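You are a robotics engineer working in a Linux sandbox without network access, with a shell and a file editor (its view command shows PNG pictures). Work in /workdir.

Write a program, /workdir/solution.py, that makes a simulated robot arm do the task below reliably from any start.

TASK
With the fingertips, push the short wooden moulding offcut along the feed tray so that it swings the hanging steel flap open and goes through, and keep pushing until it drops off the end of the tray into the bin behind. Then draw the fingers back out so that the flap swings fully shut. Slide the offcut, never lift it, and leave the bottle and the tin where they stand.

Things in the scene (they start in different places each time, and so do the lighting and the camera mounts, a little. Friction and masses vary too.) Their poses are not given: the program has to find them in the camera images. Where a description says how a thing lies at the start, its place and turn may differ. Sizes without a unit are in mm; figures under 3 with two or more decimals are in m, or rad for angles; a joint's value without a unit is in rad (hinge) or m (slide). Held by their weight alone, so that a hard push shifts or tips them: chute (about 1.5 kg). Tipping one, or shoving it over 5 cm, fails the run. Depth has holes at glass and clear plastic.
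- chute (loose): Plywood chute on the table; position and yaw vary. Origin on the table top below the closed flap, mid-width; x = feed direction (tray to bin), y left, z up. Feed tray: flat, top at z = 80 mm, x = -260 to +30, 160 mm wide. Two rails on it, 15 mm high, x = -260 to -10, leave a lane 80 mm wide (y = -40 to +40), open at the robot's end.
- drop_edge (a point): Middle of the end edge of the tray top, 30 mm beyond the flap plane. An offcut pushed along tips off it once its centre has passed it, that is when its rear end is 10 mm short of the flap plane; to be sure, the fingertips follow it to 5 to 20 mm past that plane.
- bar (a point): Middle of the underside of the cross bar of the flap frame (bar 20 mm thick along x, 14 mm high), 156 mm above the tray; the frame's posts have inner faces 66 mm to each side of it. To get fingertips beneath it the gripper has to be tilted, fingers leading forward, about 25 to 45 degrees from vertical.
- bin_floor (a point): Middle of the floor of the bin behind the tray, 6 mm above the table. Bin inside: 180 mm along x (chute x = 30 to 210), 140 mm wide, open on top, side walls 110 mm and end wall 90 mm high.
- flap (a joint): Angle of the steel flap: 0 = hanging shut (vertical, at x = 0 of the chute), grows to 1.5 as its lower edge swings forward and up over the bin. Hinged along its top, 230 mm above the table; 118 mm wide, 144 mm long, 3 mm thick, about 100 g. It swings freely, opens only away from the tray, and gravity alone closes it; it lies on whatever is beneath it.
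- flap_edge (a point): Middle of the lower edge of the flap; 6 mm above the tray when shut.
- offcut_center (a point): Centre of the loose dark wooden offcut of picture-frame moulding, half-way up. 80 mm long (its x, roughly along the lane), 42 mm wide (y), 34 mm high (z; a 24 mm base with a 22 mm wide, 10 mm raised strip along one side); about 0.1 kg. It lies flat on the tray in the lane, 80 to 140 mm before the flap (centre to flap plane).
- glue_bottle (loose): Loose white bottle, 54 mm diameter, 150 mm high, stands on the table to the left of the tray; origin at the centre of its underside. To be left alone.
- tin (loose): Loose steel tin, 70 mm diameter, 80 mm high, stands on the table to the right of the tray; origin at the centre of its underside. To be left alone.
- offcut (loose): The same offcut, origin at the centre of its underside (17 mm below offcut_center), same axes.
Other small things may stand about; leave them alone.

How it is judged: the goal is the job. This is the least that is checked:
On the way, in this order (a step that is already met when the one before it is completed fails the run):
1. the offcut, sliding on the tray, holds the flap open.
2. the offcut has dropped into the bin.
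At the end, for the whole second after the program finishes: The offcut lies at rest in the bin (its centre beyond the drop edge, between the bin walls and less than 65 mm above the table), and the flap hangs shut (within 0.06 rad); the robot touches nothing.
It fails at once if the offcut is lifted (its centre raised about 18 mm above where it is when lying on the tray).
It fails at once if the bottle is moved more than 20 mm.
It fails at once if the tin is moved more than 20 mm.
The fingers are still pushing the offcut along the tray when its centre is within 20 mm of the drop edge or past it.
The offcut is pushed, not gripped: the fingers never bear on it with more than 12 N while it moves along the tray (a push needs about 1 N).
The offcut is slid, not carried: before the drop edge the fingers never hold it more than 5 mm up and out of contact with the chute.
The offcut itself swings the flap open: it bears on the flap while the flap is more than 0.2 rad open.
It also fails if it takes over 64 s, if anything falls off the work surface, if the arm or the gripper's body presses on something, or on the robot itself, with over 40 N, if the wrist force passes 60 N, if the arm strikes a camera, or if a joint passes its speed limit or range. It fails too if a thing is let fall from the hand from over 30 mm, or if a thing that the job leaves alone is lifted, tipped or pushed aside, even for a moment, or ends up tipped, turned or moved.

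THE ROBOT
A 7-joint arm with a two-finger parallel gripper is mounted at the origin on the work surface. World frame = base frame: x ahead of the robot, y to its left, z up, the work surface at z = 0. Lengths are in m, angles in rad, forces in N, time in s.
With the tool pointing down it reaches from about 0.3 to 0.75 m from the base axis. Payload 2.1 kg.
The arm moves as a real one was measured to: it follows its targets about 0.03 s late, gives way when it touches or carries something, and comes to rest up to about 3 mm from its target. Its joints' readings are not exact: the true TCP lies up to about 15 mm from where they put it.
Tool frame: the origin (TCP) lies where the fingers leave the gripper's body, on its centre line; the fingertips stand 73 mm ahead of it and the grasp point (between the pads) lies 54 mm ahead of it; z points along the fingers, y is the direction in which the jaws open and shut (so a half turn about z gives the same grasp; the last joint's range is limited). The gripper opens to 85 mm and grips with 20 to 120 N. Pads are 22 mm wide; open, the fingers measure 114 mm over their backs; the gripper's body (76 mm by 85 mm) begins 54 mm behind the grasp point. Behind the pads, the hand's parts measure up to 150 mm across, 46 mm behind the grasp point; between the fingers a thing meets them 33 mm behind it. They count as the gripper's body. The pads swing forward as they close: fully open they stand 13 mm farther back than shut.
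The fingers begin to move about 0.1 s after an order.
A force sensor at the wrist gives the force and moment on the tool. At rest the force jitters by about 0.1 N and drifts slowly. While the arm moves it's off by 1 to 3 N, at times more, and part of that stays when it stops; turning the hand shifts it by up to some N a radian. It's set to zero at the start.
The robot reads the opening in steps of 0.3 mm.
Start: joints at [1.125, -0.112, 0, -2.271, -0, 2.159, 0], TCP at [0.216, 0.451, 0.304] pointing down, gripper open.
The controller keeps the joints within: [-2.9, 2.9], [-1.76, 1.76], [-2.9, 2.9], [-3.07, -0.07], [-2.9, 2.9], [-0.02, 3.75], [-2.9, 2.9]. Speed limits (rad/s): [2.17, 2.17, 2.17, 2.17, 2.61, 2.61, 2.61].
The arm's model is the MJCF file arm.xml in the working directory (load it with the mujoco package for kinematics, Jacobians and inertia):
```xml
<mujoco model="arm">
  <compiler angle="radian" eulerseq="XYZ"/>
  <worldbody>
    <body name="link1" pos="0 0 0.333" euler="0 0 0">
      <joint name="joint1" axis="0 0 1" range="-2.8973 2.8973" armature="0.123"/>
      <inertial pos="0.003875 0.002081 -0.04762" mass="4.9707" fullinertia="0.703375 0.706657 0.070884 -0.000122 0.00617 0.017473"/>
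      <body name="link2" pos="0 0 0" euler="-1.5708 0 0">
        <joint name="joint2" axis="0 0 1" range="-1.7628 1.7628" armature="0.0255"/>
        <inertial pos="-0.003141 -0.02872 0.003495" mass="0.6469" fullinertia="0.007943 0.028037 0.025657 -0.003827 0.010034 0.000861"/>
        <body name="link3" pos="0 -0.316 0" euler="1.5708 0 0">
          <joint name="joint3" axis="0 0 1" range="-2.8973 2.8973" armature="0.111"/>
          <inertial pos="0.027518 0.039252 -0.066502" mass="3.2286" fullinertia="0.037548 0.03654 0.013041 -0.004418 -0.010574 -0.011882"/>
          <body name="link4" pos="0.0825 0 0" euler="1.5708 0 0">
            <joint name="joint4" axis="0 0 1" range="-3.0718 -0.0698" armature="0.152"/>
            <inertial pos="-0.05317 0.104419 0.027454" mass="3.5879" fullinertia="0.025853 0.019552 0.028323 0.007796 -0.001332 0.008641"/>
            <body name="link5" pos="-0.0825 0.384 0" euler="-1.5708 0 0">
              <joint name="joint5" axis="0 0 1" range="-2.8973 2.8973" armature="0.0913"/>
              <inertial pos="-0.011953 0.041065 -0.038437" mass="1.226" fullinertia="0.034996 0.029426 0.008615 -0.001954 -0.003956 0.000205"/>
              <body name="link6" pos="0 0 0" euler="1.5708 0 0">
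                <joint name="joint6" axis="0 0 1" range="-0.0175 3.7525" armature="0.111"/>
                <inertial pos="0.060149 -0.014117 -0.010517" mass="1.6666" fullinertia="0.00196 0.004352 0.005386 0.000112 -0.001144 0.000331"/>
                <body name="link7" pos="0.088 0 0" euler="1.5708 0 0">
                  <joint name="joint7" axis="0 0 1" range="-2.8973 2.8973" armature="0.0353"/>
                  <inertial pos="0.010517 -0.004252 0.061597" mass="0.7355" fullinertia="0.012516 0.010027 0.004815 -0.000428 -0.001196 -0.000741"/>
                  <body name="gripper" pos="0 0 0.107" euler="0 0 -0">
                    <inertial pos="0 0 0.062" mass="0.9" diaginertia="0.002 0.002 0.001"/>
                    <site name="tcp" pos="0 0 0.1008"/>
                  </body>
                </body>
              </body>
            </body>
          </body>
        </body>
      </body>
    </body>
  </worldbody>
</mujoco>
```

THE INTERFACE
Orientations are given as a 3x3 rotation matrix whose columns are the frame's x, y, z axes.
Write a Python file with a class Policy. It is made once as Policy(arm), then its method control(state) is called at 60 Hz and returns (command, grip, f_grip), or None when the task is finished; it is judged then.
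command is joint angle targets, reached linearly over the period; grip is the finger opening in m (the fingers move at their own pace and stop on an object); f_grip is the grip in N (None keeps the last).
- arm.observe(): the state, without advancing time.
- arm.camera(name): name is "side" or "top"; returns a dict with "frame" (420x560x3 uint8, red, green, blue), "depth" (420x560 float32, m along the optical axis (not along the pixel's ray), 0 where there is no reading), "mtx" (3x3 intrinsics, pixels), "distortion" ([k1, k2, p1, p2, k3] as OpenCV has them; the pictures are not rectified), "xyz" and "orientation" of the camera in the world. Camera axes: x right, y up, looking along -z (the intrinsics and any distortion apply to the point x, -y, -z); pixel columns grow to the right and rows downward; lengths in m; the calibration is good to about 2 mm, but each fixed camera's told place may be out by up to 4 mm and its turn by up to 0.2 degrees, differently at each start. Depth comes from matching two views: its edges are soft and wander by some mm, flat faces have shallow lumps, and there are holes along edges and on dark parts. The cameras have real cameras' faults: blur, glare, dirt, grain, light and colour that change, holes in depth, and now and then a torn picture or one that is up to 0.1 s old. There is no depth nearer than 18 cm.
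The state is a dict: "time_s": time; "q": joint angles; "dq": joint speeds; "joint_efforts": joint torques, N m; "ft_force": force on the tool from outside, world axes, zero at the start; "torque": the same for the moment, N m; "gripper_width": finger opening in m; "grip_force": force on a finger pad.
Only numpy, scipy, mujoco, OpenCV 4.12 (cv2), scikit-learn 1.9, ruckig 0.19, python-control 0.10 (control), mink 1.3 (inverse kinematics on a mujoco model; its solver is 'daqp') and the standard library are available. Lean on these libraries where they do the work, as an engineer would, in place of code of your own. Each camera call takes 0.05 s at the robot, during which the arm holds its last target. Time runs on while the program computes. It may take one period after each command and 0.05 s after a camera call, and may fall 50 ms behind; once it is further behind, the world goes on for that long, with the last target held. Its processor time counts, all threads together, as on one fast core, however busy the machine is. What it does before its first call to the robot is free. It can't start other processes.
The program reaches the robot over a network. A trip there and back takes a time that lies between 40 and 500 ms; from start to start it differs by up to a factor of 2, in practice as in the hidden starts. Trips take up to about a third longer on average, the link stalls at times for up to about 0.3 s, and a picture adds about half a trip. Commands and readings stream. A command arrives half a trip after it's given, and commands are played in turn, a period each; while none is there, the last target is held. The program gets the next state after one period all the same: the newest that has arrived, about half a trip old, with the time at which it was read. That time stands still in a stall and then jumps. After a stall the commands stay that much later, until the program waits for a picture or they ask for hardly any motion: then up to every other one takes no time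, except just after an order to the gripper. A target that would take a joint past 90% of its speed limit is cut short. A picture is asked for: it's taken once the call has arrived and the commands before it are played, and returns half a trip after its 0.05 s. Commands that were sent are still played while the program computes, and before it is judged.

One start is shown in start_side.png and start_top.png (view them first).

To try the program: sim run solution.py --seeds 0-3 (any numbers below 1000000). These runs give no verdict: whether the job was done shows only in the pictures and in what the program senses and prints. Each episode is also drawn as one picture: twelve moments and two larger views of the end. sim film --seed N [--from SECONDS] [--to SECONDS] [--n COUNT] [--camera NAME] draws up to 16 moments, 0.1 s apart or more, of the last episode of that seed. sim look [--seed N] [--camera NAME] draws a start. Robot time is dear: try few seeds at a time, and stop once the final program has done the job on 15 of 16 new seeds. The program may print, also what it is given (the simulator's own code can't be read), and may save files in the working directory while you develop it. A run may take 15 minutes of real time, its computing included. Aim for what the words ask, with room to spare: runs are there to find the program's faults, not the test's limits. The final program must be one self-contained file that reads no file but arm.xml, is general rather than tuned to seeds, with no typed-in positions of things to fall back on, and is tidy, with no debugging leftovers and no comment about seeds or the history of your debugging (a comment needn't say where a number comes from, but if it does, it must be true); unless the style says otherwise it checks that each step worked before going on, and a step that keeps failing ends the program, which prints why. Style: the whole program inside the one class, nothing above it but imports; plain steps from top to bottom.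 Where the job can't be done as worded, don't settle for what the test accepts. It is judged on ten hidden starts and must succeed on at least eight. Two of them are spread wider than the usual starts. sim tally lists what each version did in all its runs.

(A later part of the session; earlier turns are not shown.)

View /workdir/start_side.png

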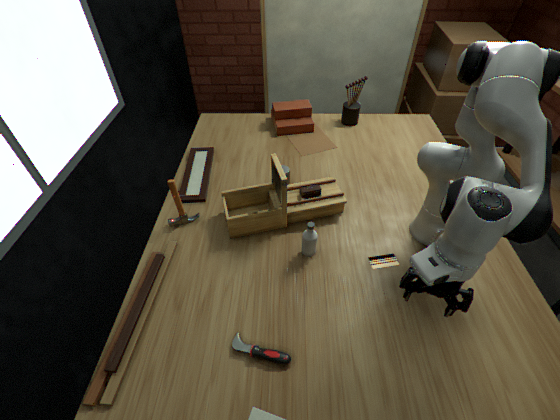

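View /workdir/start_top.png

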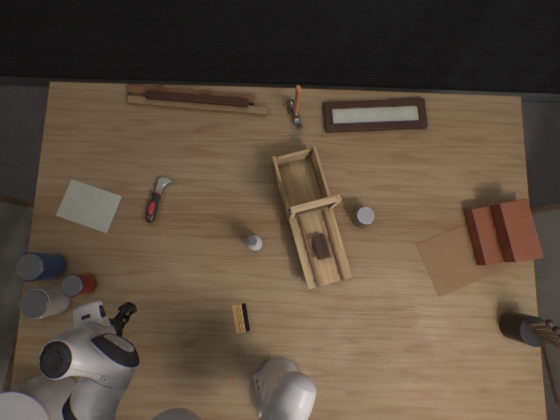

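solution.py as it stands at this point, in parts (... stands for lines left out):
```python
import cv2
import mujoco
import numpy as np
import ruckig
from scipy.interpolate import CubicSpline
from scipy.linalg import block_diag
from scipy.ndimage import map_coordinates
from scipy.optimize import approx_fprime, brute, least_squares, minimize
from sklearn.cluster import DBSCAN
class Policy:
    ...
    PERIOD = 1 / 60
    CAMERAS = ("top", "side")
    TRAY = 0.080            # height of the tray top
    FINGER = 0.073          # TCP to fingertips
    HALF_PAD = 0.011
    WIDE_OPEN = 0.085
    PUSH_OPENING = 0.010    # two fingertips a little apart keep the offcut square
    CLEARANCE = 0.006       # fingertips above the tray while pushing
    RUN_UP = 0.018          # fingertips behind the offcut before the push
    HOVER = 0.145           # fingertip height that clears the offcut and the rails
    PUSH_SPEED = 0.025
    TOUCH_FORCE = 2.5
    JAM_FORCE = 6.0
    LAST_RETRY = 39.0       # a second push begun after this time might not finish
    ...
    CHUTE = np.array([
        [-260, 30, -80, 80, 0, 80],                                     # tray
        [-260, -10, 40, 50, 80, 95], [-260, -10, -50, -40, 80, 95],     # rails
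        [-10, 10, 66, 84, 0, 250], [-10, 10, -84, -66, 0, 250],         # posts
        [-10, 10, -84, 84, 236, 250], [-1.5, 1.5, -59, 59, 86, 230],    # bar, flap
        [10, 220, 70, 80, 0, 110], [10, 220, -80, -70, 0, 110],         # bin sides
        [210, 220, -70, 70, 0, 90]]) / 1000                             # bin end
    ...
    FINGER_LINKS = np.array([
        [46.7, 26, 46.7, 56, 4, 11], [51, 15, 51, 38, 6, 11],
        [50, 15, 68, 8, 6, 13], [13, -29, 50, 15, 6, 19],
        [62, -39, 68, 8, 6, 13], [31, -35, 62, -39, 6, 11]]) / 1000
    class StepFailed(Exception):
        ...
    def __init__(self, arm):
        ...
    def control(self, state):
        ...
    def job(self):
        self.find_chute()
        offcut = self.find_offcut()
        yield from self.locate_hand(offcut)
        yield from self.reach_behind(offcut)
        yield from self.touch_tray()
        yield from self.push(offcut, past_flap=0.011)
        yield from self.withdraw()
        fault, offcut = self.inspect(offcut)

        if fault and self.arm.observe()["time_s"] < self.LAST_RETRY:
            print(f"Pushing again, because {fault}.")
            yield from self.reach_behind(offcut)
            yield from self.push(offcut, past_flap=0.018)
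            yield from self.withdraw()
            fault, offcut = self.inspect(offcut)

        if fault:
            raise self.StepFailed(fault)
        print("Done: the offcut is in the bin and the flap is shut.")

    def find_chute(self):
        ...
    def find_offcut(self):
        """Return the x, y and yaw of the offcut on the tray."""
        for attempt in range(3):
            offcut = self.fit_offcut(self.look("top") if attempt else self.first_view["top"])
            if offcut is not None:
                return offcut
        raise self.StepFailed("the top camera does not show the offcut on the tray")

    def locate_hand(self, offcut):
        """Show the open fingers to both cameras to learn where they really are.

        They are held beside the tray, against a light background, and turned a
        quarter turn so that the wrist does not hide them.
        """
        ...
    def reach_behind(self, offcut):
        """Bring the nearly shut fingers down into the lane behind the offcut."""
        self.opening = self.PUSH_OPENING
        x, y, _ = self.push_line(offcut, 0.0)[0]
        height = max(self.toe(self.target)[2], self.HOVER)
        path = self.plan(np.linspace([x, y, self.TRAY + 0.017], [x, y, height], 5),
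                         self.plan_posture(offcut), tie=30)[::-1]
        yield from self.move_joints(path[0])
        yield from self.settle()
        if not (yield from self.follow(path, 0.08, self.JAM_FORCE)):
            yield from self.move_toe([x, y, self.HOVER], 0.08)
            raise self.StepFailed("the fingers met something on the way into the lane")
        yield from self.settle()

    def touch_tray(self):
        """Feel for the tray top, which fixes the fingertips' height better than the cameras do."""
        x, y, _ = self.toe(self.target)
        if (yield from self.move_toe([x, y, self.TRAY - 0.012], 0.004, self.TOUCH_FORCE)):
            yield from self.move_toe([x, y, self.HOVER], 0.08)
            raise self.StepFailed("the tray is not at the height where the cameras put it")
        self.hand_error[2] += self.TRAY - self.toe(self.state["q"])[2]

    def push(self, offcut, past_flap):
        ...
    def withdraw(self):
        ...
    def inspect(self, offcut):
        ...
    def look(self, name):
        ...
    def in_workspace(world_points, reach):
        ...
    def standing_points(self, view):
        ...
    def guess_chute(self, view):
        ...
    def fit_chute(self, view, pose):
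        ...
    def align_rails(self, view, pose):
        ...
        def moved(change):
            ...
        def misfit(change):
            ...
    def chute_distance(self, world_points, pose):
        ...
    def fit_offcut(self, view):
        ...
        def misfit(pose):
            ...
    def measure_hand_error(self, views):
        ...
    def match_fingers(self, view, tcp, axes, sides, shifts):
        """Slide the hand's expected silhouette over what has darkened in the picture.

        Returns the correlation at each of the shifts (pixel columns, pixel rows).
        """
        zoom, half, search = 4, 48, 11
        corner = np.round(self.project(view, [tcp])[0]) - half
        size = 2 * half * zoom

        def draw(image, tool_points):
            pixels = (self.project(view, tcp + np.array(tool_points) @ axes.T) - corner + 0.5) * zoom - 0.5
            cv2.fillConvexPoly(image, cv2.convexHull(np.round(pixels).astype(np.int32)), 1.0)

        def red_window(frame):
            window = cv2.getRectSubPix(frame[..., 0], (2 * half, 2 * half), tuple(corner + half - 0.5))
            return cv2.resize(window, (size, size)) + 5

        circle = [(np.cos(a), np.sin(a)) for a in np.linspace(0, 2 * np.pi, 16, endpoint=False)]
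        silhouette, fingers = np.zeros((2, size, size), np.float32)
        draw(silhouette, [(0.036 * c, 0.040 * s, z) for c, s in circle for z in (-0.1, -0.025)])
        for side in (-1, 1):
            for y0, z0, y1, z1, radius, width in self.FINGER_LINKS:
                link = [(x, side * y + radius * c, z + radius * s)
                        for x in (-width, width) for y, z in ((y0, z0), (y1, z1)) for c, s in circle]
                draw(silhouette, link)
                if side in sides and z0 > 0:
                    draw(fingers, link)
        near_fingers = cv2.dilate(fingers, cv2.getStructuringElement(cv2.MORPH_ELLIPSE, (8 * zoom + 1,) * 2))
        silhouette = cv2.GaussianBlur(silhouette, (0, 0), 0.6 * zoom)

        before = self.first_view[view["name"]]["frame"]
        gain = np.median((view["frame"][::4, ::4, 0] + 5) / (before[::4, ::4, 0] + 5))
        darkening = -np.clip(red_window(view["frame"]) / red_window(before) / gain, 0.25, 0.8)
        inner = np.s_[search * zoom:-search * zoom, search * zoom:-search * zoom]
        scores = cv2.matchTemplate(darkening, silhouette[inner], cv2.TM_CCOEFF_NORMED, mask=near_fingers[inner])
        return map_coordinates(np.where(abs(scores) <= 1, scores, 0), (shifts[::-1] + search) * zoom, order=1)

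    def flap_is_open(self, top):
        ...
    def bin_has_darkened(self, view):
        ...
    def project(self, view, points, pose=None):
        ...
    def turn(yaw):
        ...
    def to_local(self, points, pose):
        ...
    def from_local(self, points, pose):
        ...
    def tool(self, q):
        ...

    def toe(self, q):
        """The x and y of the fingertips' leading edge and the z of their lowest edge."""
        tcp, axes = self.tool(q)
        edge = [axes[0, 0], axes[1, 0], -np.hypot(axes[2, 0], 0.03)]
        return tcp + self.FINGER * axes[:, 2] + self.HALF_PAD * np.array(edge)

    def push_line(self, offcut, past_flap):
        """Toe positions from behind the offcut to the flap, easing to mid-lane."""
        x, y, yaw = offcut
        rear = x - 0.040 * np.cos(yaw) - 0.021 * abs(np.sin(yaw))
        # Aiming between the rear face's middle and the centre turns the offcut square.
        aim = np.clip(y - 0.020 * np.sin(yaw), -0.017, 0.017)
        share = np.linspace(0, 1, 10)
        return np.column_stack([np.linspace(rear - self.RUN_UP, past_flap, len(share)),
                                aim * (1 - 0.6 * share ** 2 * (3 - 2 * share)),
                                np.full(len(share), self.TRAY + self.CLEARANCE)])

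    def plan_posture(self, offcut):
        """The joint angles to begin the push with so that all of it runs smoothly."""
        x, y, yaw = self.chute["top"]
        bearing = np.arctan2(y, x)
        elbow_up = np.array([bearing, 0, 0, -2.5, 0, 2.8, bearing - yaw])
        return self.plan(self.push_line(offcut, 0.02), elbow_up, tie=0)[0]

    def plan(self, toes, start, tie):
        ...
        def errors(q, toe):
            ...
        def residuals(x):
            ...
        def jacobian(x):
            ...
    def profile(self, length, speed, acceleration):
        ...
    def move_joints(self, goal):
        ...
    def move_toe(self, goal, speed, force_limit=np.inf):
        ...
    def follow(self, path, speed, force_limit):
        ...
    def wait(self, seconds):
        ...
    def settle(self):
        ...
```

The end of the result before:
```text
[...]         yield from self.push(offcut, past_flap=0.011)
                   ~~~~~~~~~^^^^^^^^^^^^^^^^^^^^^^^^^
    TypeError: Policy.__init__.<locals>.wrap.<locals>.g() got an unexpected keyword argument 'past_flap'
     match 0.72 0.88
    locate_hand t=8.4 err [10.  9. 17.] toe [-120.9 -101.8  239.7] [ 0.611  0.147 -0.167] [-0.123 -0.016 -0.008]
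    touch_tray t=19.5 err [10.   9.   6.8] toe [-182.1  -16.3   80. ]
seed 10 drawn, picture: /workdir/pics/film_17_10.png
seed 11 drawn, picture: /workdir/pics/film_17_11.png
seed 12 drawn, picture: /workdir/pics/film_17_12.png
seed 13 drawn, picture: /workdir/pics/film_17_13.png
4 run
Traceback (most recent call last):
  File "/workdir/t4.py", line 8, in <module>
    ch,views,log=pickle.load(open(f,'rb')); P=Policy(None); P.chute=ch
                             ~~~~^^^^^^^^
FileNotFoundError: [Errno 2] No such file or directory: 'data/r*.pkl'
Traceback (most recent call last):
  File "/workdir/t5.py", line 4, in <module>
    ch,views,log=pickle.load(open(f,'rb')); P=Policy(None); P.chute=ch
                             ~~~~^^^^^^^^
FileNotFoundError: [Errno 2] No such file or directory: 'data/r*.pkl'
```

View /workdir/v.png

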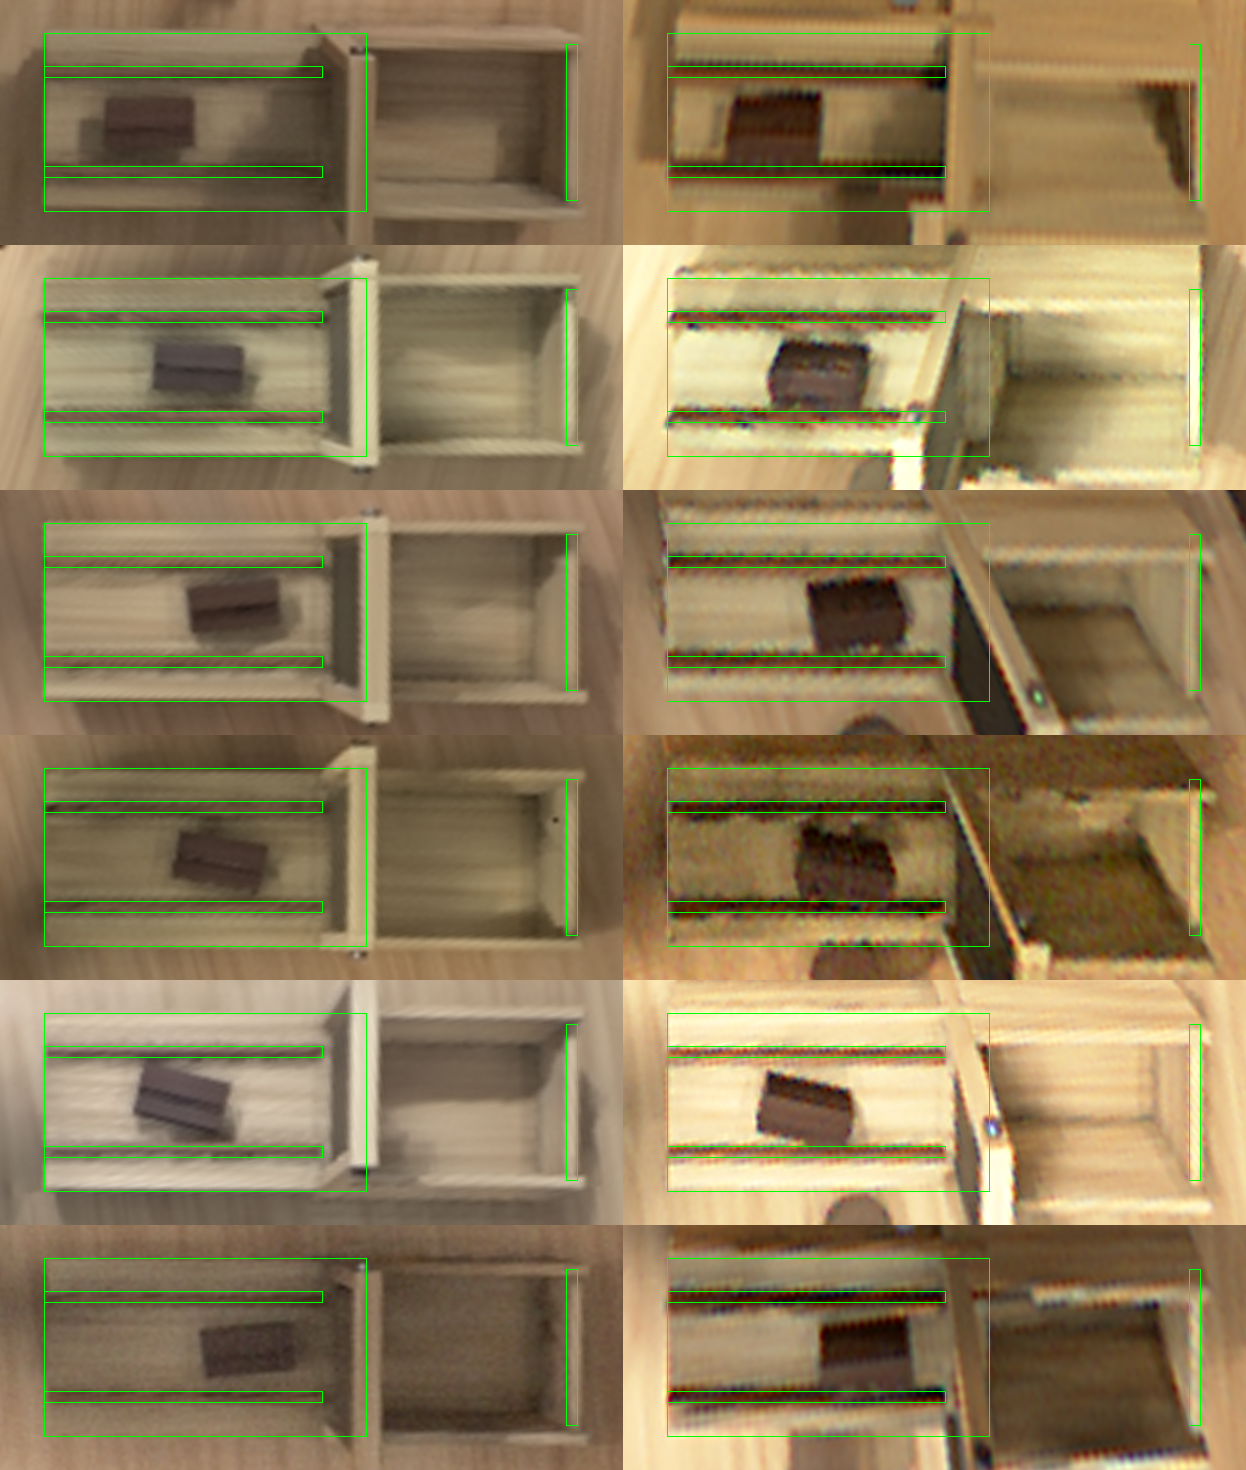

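```bash
cd /workdir; sed -i 's/def g(\*a):/def g(*a,**k):/; s/yield from f(\*a)/yield from f(*a,**k)/' hook.txt
sed "s/^                    return r$/                    if n in('touch_tray','push'): s.look('side'); s.look('top')\n                    return r/" hook.txt > hook2.txt; cat solution.py hook2.txt > dev.py; sim run dev.py --seeds 11,13
cat > t6.py <<'E'
import pickle,glob,sys,numpy as np,cv2
from solution import Policy
rows=[]
for f in sys.argv[1:]:
    ch,views,log=pickle.load(open(f,'rb')); P=Policy(None); P.chute=ch
    for p,s,v in views: v['frame']=v['frame'].astype(np.float32)
    P.first_view={'top':views[0][2],'side':views[1][2]}
    P.state=views[2][1]; P.hand_error=P.measure_hand_error([views[2][2],views[3][2]])
    r=[]
    for p,s,v in views[2:]:
        if p!='locate_hand' and (v['name']=='top' or p=='inspect'): continue
        tcp,ax=P.tool(s['q']); h=28; c=P.project(v,[tcp+.03*ax[:,2]])[0].astype(int)-h
        im=cv2.resize((255*(v['frame'][c[1]:c[1]+2*h,c[0]:c[0]+2*h,::-1]/255)**.7).astype(np.uint8),None,fx=8,fy=8,interpolation=2)
        def poly(pts): cv2.polylines(im,[cv2.convexHull(((P.project(v,tcp+np.array(pts)@ax.T)-c+.5)*8).astype(np.int32))],True,(0,255,0))
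        for sd in(1,-1):
            if p=='locate_hand':
                for y0,z0,y1,z1,ra,w in P.FINGER_LINKS:
                    if v['name']=='side' or sd<0: poly([(x,sd*y+ra*np.cos(a),z+ra*np.sin(a)) for x in(-w,w) for y,z in((y0,z0),(y1,z1)) for a in np.arange(0,6.3,.5)])
            else: poly([(x,sd*y,z) for x in(-.011,.011) for y in(.005,.013) for z in(.036,.073)])
        r.append(im)
    rows.append(np.hstack(r[:4]))
    T=[l for l in log if l[0]=='touch_tray']; R=P.turn(ch['top'][2]).T
    print(f,P.hand_error,P.tool(T[-1][1]['q'])[1].round(2))
    for l in T[-80::10]: print((l[4]*1000).round(1),(R@(l[1]['ft_force']-T[0][1]['ft_force'])).round(1),(R@(l[1]['torque']-T[0][1]['torque'])).round(3))
cv2.imwrite('v.png',np.vstack(rows))
E
python t6.py data/r*.pkl
```

View /workdir/v.png

```text
seed 11: ran (47.73 s, 1.63 s of it while the program computed)
  peaks (forces smoothed over 0.04 s; joint_speed as a share of its limit): {'wrist_N': 8.55, 'joint_speed': 0.46}
  printed:
     match 0.49 0.8
     match 0.49 0.84
     match 0.79 0.82
    locate_hand t=14.8 err [-2.  4. 17.] toe [-140.6   73.5  310.2] [ 0.553  0.014 -0.333] [-0.128  0.016 -0.039]
    touch_tray t=26.1 err [-2.   4.   5.8] toe [-186.7   16.9   80. ]
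    push t=38.1 err [-2.   4.   5.8] toe [ 9.4  6.5 86. ]
    Done: the offcut is in the bin and the flap is shut.
    log 5528_5144
seed 13: ran (40.93 s, 1.33 s of it while the program computed)
  peaks (forces smoothed over 0.04 s; joint_speed as a share of its limit): {'wrist_N': 10.54, 'joint_speed': 0.36}
  printed:
     match 0.72 0.88
    locate_hand t=8.4 err [10.  9. 17.] toe [-120.9 -101.8  239.7] [ 0.611  0.147 -0.167] [-0.123 -0.016 -0.008]
    touch_tray t=19.5 err [10.   9.   6.8] toe [-182.1  -16.3   80. ]
    push t=31.7 err [10.   9.   6.8] toe [ 9.6 -6.4 86.4]
    Done: the offcut is in the bin and the flap is shut.
    log 6107_6470
seed 11 drawn, picture: /workdir/pics/film_19_11.png
seed 13 drawn, picture: /workdir/pics/film_19_13.png
2 run
Traceback (most recent call last):
  File "/workdir/t6.py", line 12, in <module>
    tcp,ax=P.tool(s['q']); h=28; c=P.project(v,[tcp+.03*ax[:,2]])[0].astype(int)-h
           ~~~~~~^^^^^^^^
  File "/workdir/solution.py", line 403, in tool
    return self.to_local(site.xpos, pose) + self.hand_error, self.turn(pose[2]).T @ site.xmat.reshape(3, 3)
           ~~~~~~~~~~~~~~~~~~~~~~~~~~~~~~~^~~~~~~~~~~~~~~~~
TypeError: unsupported operand type(s) for +: 'float' and 'NoneType'
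```

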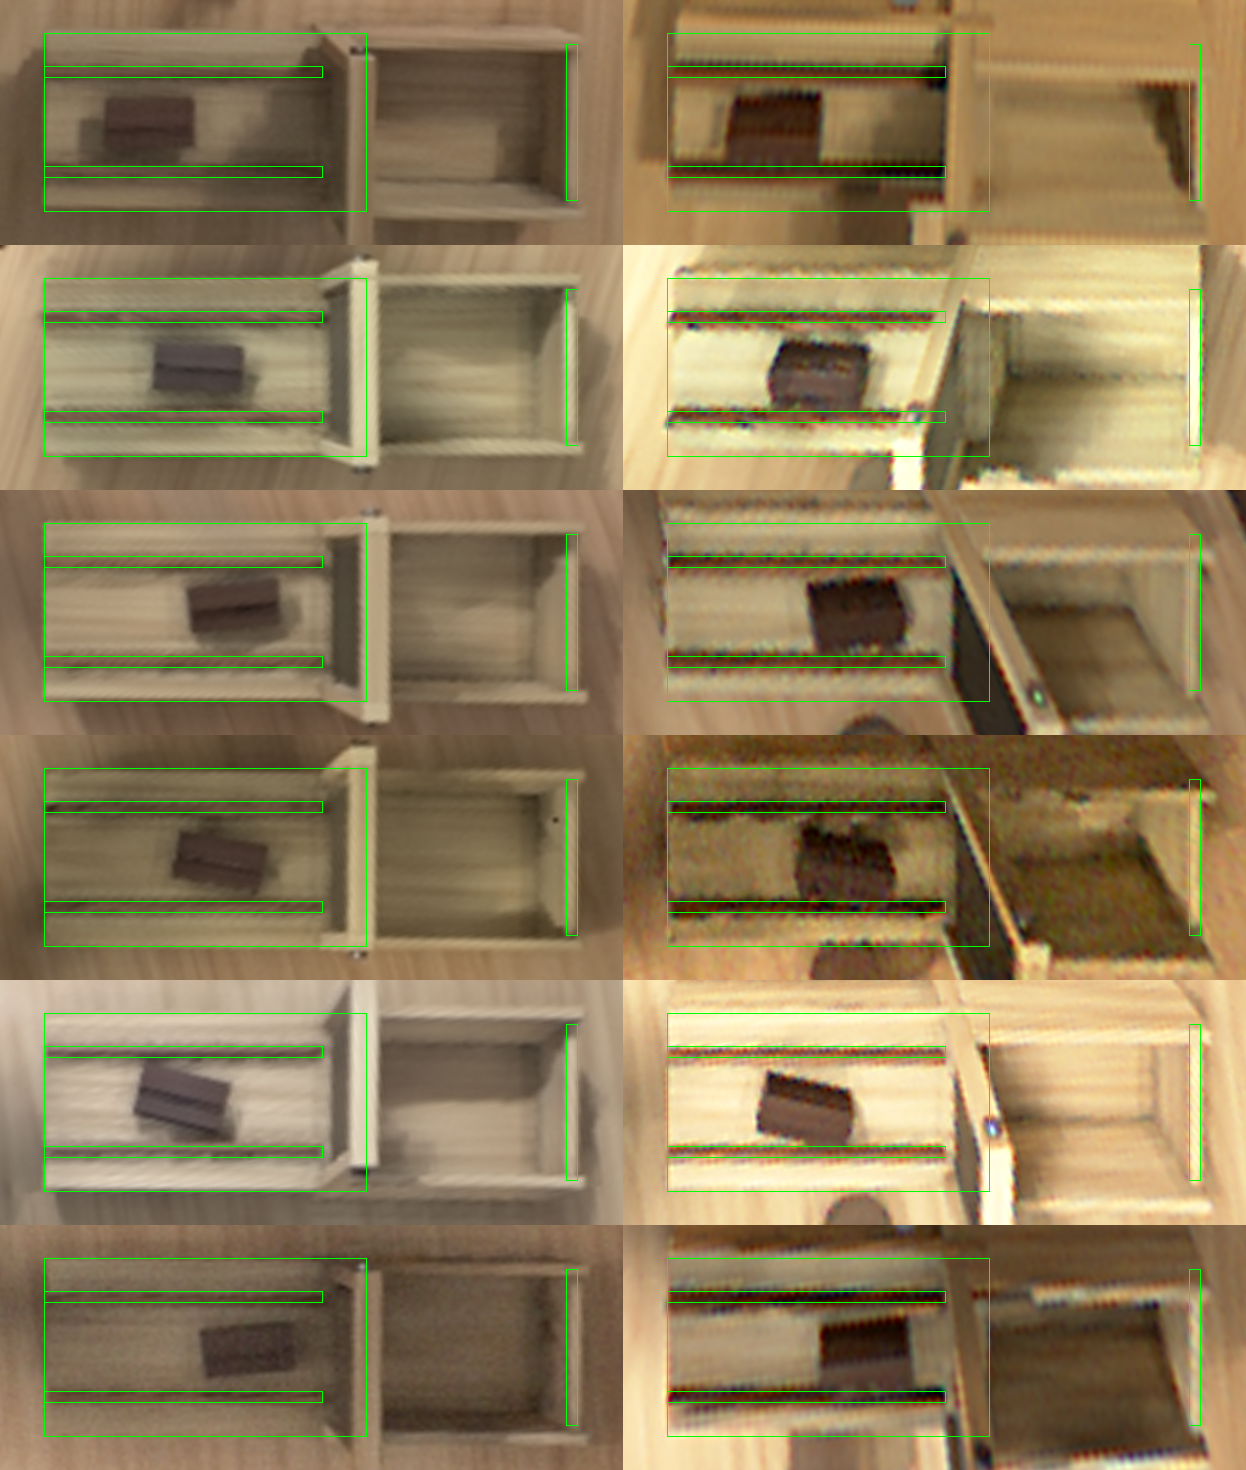

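```bash
cd /workdir; python - <<'E'
s=open('t6.py').read()
s=s.replace("P.state=views[2][1]; P.hand_error=P.measure_hand_error([views[2][2],views[3][2]])","H=[v for v in views if v[0]=='locate_hand']; P.state=H[-2][1]; P.hand_error=P.measure_hand_error([H[-2][2],H[-1][2]])")
s=s.replace("rows.append(np.hstack(r[:4]))","rows+=[np.hstack(r[i:i+4]) for i in range(0,len(r)-3,4)]").replace("'v.png'","'h.png'")
open('t6.py','w').write(s)
E
python t6.py data/r*.pkl
```

View /workdir/h.png

```text
data/r5528_5144.pkl [-0.002  0.004  0.017] [[ 0.99 -0.    0.16]
 [ 0.   -1.   -0.01]
 [ 0.16  0.01 -0.99]]
[-186.6   16.4   94.7] [-0.1 -0.2  0.5] [-0.013  0.006 -0.01 ]
[-186.6   16.5   94. ] [ 0.1 -0.2 -0.1] [-0.007  0.028  0.001]
[-186.7   16.6   93.5] [ 0.3 -0.1  0. ] [-0.01   0.013 -0.01 ]
[-186.8   16.8   92.7] [ 0.2 -0.5  0.2] [-0.008  0.031 -0.004]
[-186.8   16.9   92. ] [ 0.  -0.5  0.1] [-0.006  0.02  -0.006]
[-186.7   16.9   91.4] [-0.8 -1.2  2.7] [-0.249  0.195 -0.026]
[-186.7   16.9   91.3] [-1.9 -2.2  6. ] [-0.543  0.36  -0.075]
[-186.7   16.9   91.2] [-2.7 -2.9  7.9] [-0.743  0.49  -0.106]
data/r6107_6470.pkl [0.01  0.009 0.017] [[ 0.98  0.    0.18]
 [ 0.   -1.    0.01]
 [ 0.18 -0.01 -0.98]]
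[-182.2  -16.8   93.8] [-0.  -0.1  0.2] [ 0.014 -0.01  -0.008]
[-182.3  -16.7   92.8] [-0.1  0.  -0.1] [ 0.025 -0.015 -0.011]
[-182.3  -16.7   92.5] [-0.1  0.2 -0.1] [ 0.021 -0.009 -0.001]
[-182.3  -16.5   91.6] [ 0.1 -0.2  0.1] [ 0.026 -0.01  -0.009]
[-182.2  -16.5   91. ] [ 0.1 -0.2  0.1] [ 0.016 -0.014 -0.005]
[-182.2  -16.4   90.5] [-0.8 -1.1  2.5] [-0.247  0.066 -0.059]
[-182.1  -16.3   90.4] [-1.6 -2.   5.2] [-0.513  0.156 -0.103]
[-182.1  -16.3   90.3] [-2.6 -3.2  8.4] [-0.834  0.313 -0.151]
```

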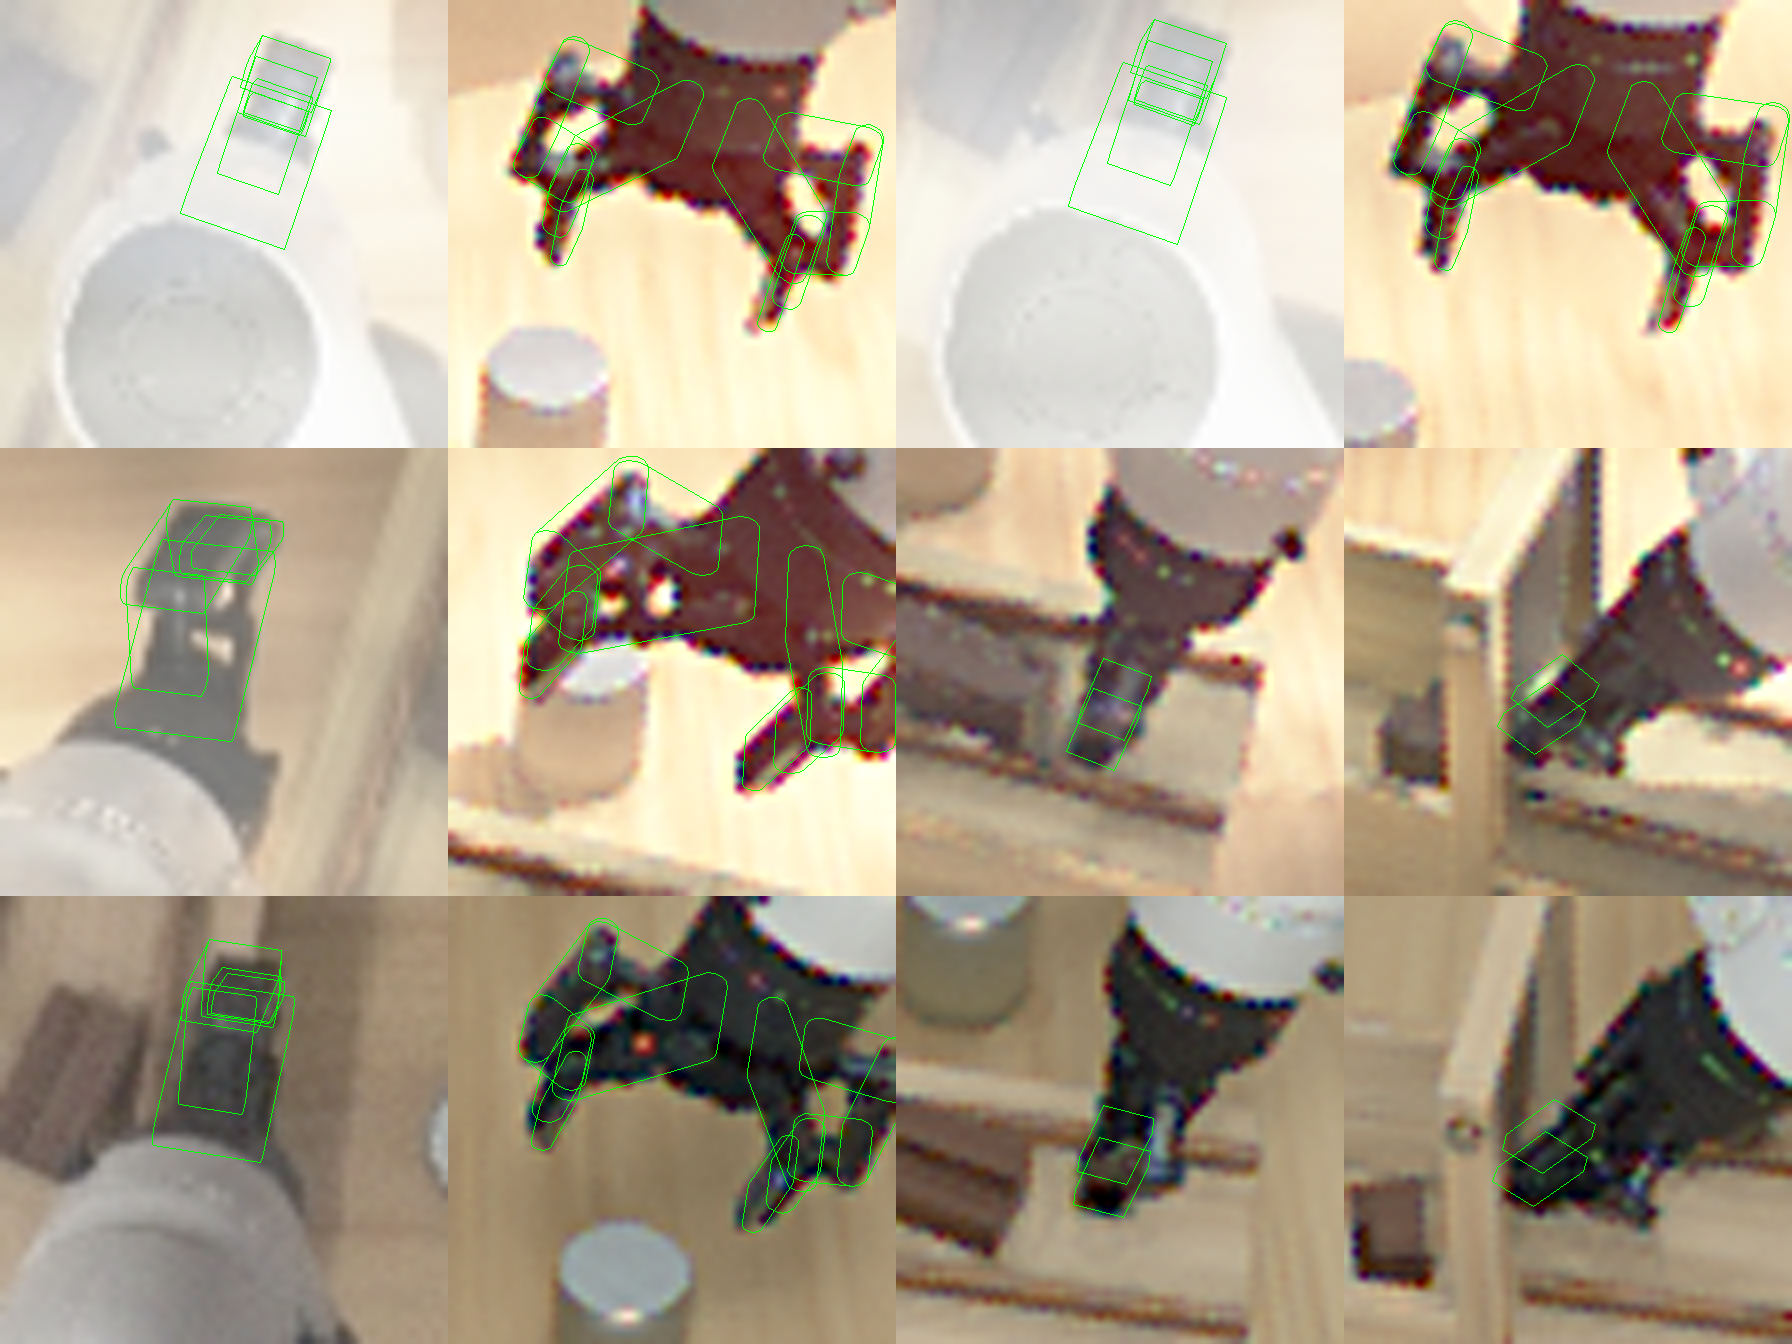

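```bash
cd /workdir; cat > t7.py <<'E'
import pickle,glob,sys,numpy as np,cv2
from solution import Policy
from scipy.ndimage import map_coordinates
ims=[]
for f in sorted(glob.glob('data/old/r*.pkl'))+sorted(glob.glob('data/r*.pkl')):
    ch,views,log=pickle.load(open(f,'rb')); P=Policy(None); P.chute=ch
    T=[l for l in log if l[0]=='touch_tray' and l[1]['time_s']<30]; R=P.turn(ch['top'][2])
    F=np.array([l[1]['ft_force'] for l in T])@R; M=np.array([l[1]['torque'] for l in T])@R; F-=F[20:50].mean(0); M-=M[20:50].mean(0)
    k=F[:,2].argmax(); ax=P.tool(T[k][1]['q'])[1]
    print(f,'y',T[k][4][1].round(3),'F',F[k].round(1),'M',M[k].round(2),'ax',ax[:,2].round(2),'roll',ax[2,1].round(3),'ry',((M[k,0]+.174*ax[2,2]*F[k,1])/F[k,2]).round(3),'rx',((.174*ax[2,2]*F[k,0]-M[k,1])/F[k,2]-.174*ax[0,2]).round(3))
    r=[]
    for v in (views[0][2],views[1][2]):
        Y,X=np.meshgrid(np.arange(.11,-.11,-.0003),np.linspace(-.25,-.04,120))
        px=P.project(v,np.c_[X.ravel(),Y.ravel(),X.ravel()*0+.088])
        im=np.stack([map_coordinates(v['frame'][...,c].astype(float),px.T[::-1],order=1).reshape(X.shape) for c in(2,1,0)],-1)
        pr=im.mean(0); red=np.log(pr[:,2]+20)-1.2*np.log(pr[:,1]+20); im=np.tile(pr,(200,1,1)).astype(np.uint8)
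        for y in(-.08,-.045,.045,.08): im[:60,int((.11-y)/.0003)]=(0,255,0)
        im[(190-(red-red.min())/np.ptp(red)*120).astype(int),np.arange(len(red))]=(255,0,0)
        r.append(im)
    ims.append(np.hstack(r))
cv2.imwrite('p.png',np.vstack(ims))
E
python t7.py
```

View /workdir/p.png

```text
data/old/r5802_6173.pkl y -0.001 F [-3.1  0.5  5.7] M [0.09 0.49 0.01] ax [ 0.21 -0.05 -0.98] roll 0.055 ry 0.002 rx -0.031
data/old/r5952_2990.pkl y 0.004 F [-3.   2.7  8.6] M [0.74 0.45 0.13] ax [ 0.18  0.   -0.98] roll -0.0 ry 0.032 rx -0.024
data/old/r6094_3919.pkl y 0.005 F [-3.  -0.7  5.2] M [-0.12 -0.03 -0.07] ax [ 0.49  0.02 -0.87] roll -0.021 ry -0.001 rx 0.009
data/old/r6096_3453.pkl y 0.008 F [-2.4  0.1  4.6] M [-0.07  0.07 -0.03] ax [ 0.41  0.02 -0.91] roll -0.025 ry -0.017 rx -0.004
data/r5528_5144.pkl y 0.017 F [-2.7 -3.   8.1] M [-0.75  0.51 -0.1 ] ax [ 0.16 -0.01 -0.99] roll 0.01 ry -0.028 rx -0.033
data/r6107_6470.pkl y -0.016 F [-3.1 -3.6  9.4] M [-0.97  0.41 -0.18] ax [ 0.18  0.01 -0.98] roll -0.01 ry -0.037 rx -0.018
```

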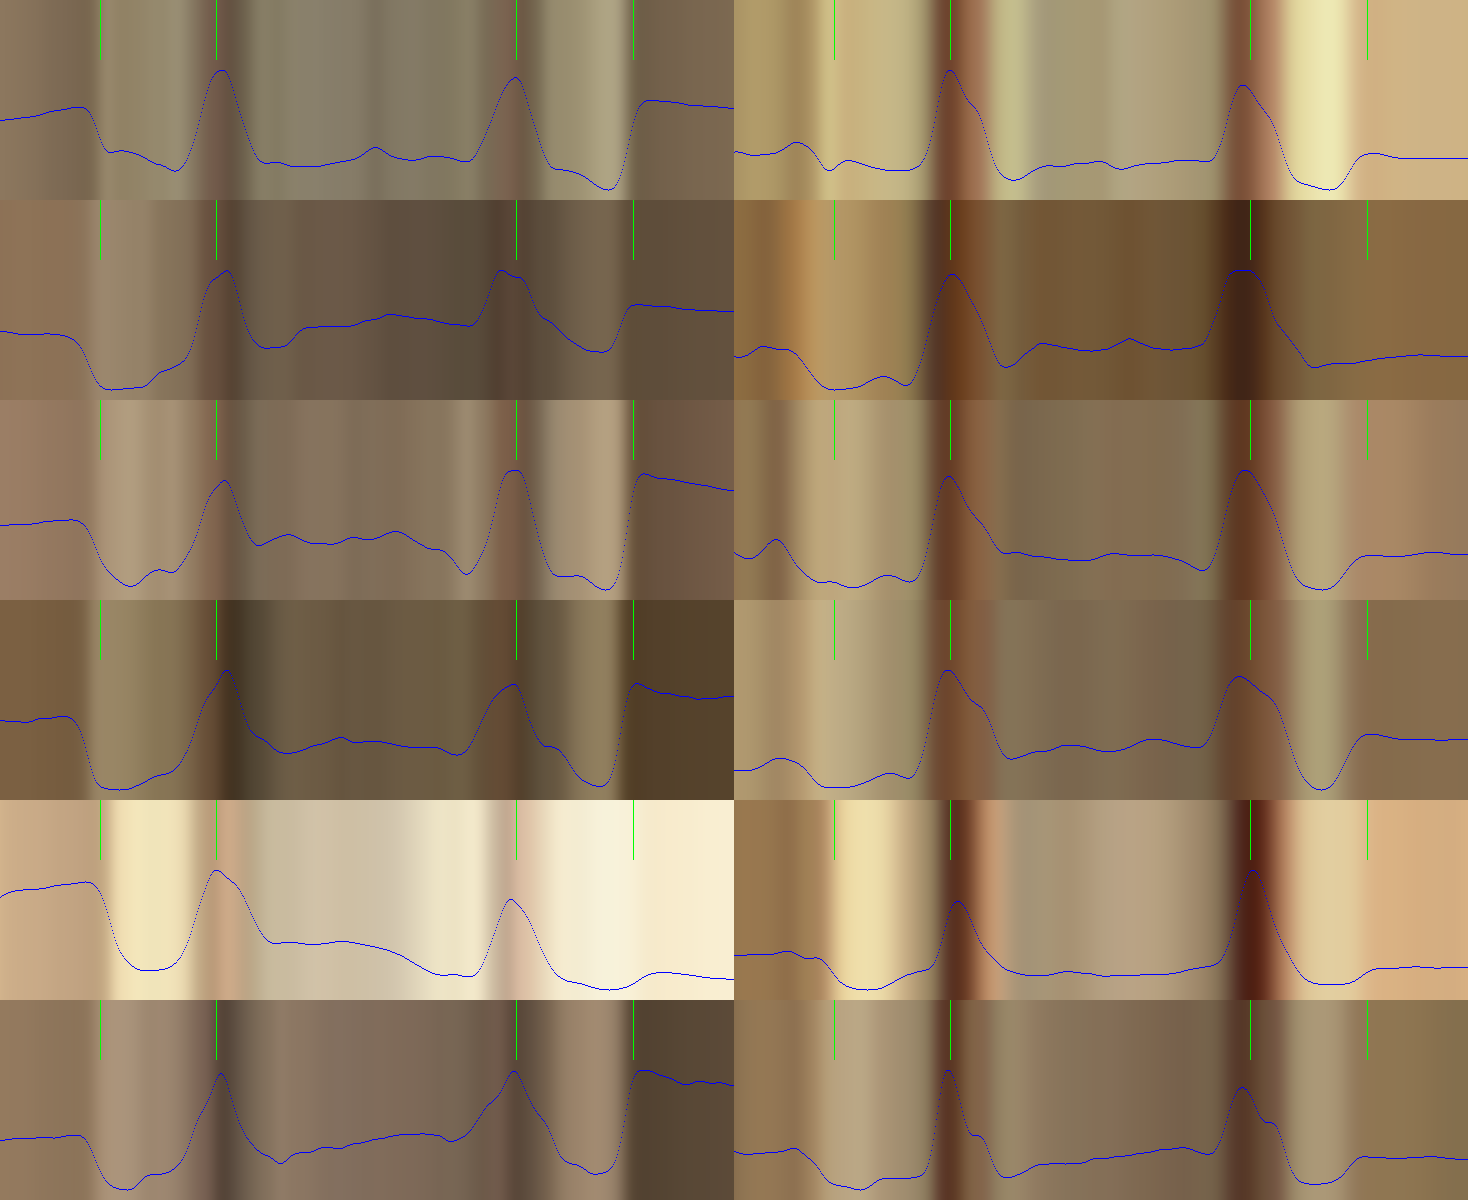

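```bash
cd /workdir; cat > t8.py <<'E'
import pickle,glob,sys,numpy as np,cv2
from solution import Policy
for f in sorted(glob.glob('data/old/r*.pkl'))+sorted(glob.glob('data/r*.pkl')):
    ch,views,log=pickle.load(open(f,'rb')); P=Policy(None); P.chute=ch
    for p,s,v in views: v['frame']=v['frame'].astype(np.float32)
    P.first_view={'top':views[0][2],'side':views[1][2]}
    hv=[(s,v) for p,s,v in views if p=='locate_hand']; M=[]; mf=P.match_fingers
    P.match_fingers=lambda *a:(M.append(mf(*a)),M[-1])[1]
    for i in range(0,len(hv),2):
        P.state=hv[i][0]; e=P.measure_hand_error([hv[i][1],hv[i+1][1]]); k=np.argmax(M[-1]+M[-2]); print(f[-13:],e,M[-2][k].round(2),M[-1][k].round(2))
E
python t8.py; python - <<'E'
s=open('solution.py').read()
def between(a,b,new):
    global s
    i=s.index(a); j=s.index(b,i); s=s[:i]+new+s[j:]
def rep(a,b):
    global s
    assert s.count(a)==1,a; s=s.replace(a,b)
rep("def draw(image, tool_points):","def draw(image, tool_points, value=1.0):")
rep("astype(np.int32)), 1.0)","astype(np.int32)), value)")
rep("""        silhouette = cv2.GaussianBlur""","""        wrist = [(0.048 * c, 0.048 * s, z) for c, s in circle for z in (-0.28, -0.1)]
        draw(near_fingers, wrist, 0.0)
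        silhouette = cv2.GaussianBlur""")
between('        before = self.first_view[view["name"]]["frame"]',"        inner = np.s_","""        # Limits taken from the picture itself allow for glare and play down soft shadows.
        ratio = red_window(view["frame"]) / red_window(self.first_view[view["name"]]["frame"])
        around = cv2.dilate(near_fingers, np.ones((8 * zoom + 1,) * 2)) > 0
        dark, light = np.percentile(ratio[around], [8, 75])
        darkening = -np.clip(ratio, dark, dark + 0.75 * (light - dark)).astype(np.float32)
""")
between("    def push_line","    def plan_posture",'''    def push_line(self, offcut, past_flap):
        """Toe positions along the lane, from behind the offcut to past the flap."""
        x, y, yaw = offcut
        rear = x - 0.040 * np.cos(yaw) - 0.021 * abs(np.sin(yaw))
        # Aiming between the rear face's middle and the centre turns the offcut square;
        # the limit keeps the fingers off the rails.
        aim = np.clip(y - 0.020 * np.sin(yaw), -0.012, 0.012)
        height = self.TRAY + self.CLEARANCE
        return np.linspace([rear - self.RUN_UP, aim, height], [past_flap, aim, height], 10)

''')
rep("down into the lane behind","down mid-lane behind")
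rep("x, y, _ = self.push_line(offcut, 0.0)[0]","x = self.push_line(offcut, 0.0)[0, 0]")
rep("[x, y, self.TRAY + 0.017], [x, y, height]","[x, 0, self.TRAY + 0.022], [x, 0, height]")
rep("""            yield from self.move_toe([x, y, self.HOVER], 0.08)
            raise self.StepFailed("the fingers met""","""            yield from self.move_toe([x, 0, self.HOVER], 0.08)
            raise self.StepFailed("the fingers met""")
rep("0.004, self.TOUCH_FORCE","0.005, self.TOUCH_FORCE")
rep("""self.toe(self.state["q"])[2]
""","""self.toe(self.state["q"])[2]
        yield from self.move_toe([x, y, self.TRAY + self.CLEARANCE], 0.03)
""")
open('solution.py','w').write(s)
E
echo; python t8.py; OMP_NUM_THREADS=1 python kin.py | head -7
```

```text
5802_6173.pkl [0.006 0.002 0.014] 0.69 0.84
5802_6173.pkl [0.005 0.001 0.013] 0.68 0.84
5952_2990.pkl [ 0.005 -0.014  0.009] 0.77 0.83
6094_3919.pkl [0.003 0.    0.012] 0.82 0.9
6096_3453.pkl [ 0.004 -0.001  0.012] 0.73 0.88
5528_5144.pkl None 0.49 0.8
5528_5144.pkl None 0.49 0.84
5528_5144.pkl [-0.002  0.004  0.017] 0.79 0.82
6107_6470.pkl [0.01  0.009 0.017] 0.72 0.88

5802_6173.pkl [0.006 0.002 0.014] 0.74 0.85
5802_6173.pkl [0.005 0.001 0.013] 0.73 0.85
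5952_2990.pkl [ 0.005 -0.014  0.009] 0.79 0.83
6094_3919.pkl [0.003 0.    0.012] 0.82 0.87
6096_3453.pkl [ 0.004 -0.001  0.012] 0.76 0.87
5528_5144.pkl [0.001 0.002 0.013] 0.78 0.8
5528_5144.pkl [0.002 0.003 0.012] 0.81 0.84
5528_5144.pkl [-0.002  0.004  0.017] 0.81 0.83
6107_6470.pkl [0.01  0.009 0.017] 0.73 0.86
x y yaw ocx T self frame fingers wristz v tiltmin tiltmax tiltend roll
[[ 0.521 -0.27  -0.48  -0.169 26.85   0.049  0.031  0.048  0.195  0.9   -6.538 34.968 34.156  0.061]
 [ 0.542 -0.204 -0.406 -0.162 27.895  0.089  0.034  0.058  0.198  0.9    9.526 35.566 35.553  0.519]
 [ 0.601  0.022  0.009 -0.123 29.758  0.128  0.036  0.061  0.217  0.9   16.288 36.239 36.176  1.415]
 [ 0.65   0.215  0.33  -0.081 31.423  0.171  0.038  0.064  0.251  0.9   24.949 36.994 36.994  2.997]
 [ 0.66   0.266  0.481 -0.071 32.067  0.205  0.038  0.066  0.29   0.9   30.713 37.174 37.174  8.897]]
[[ 0.6    0.015  0.264 -0.089 27.8    0.049  0.036  0.048  0.209  0.9   25.728 36.192 36.192  7.121]
```

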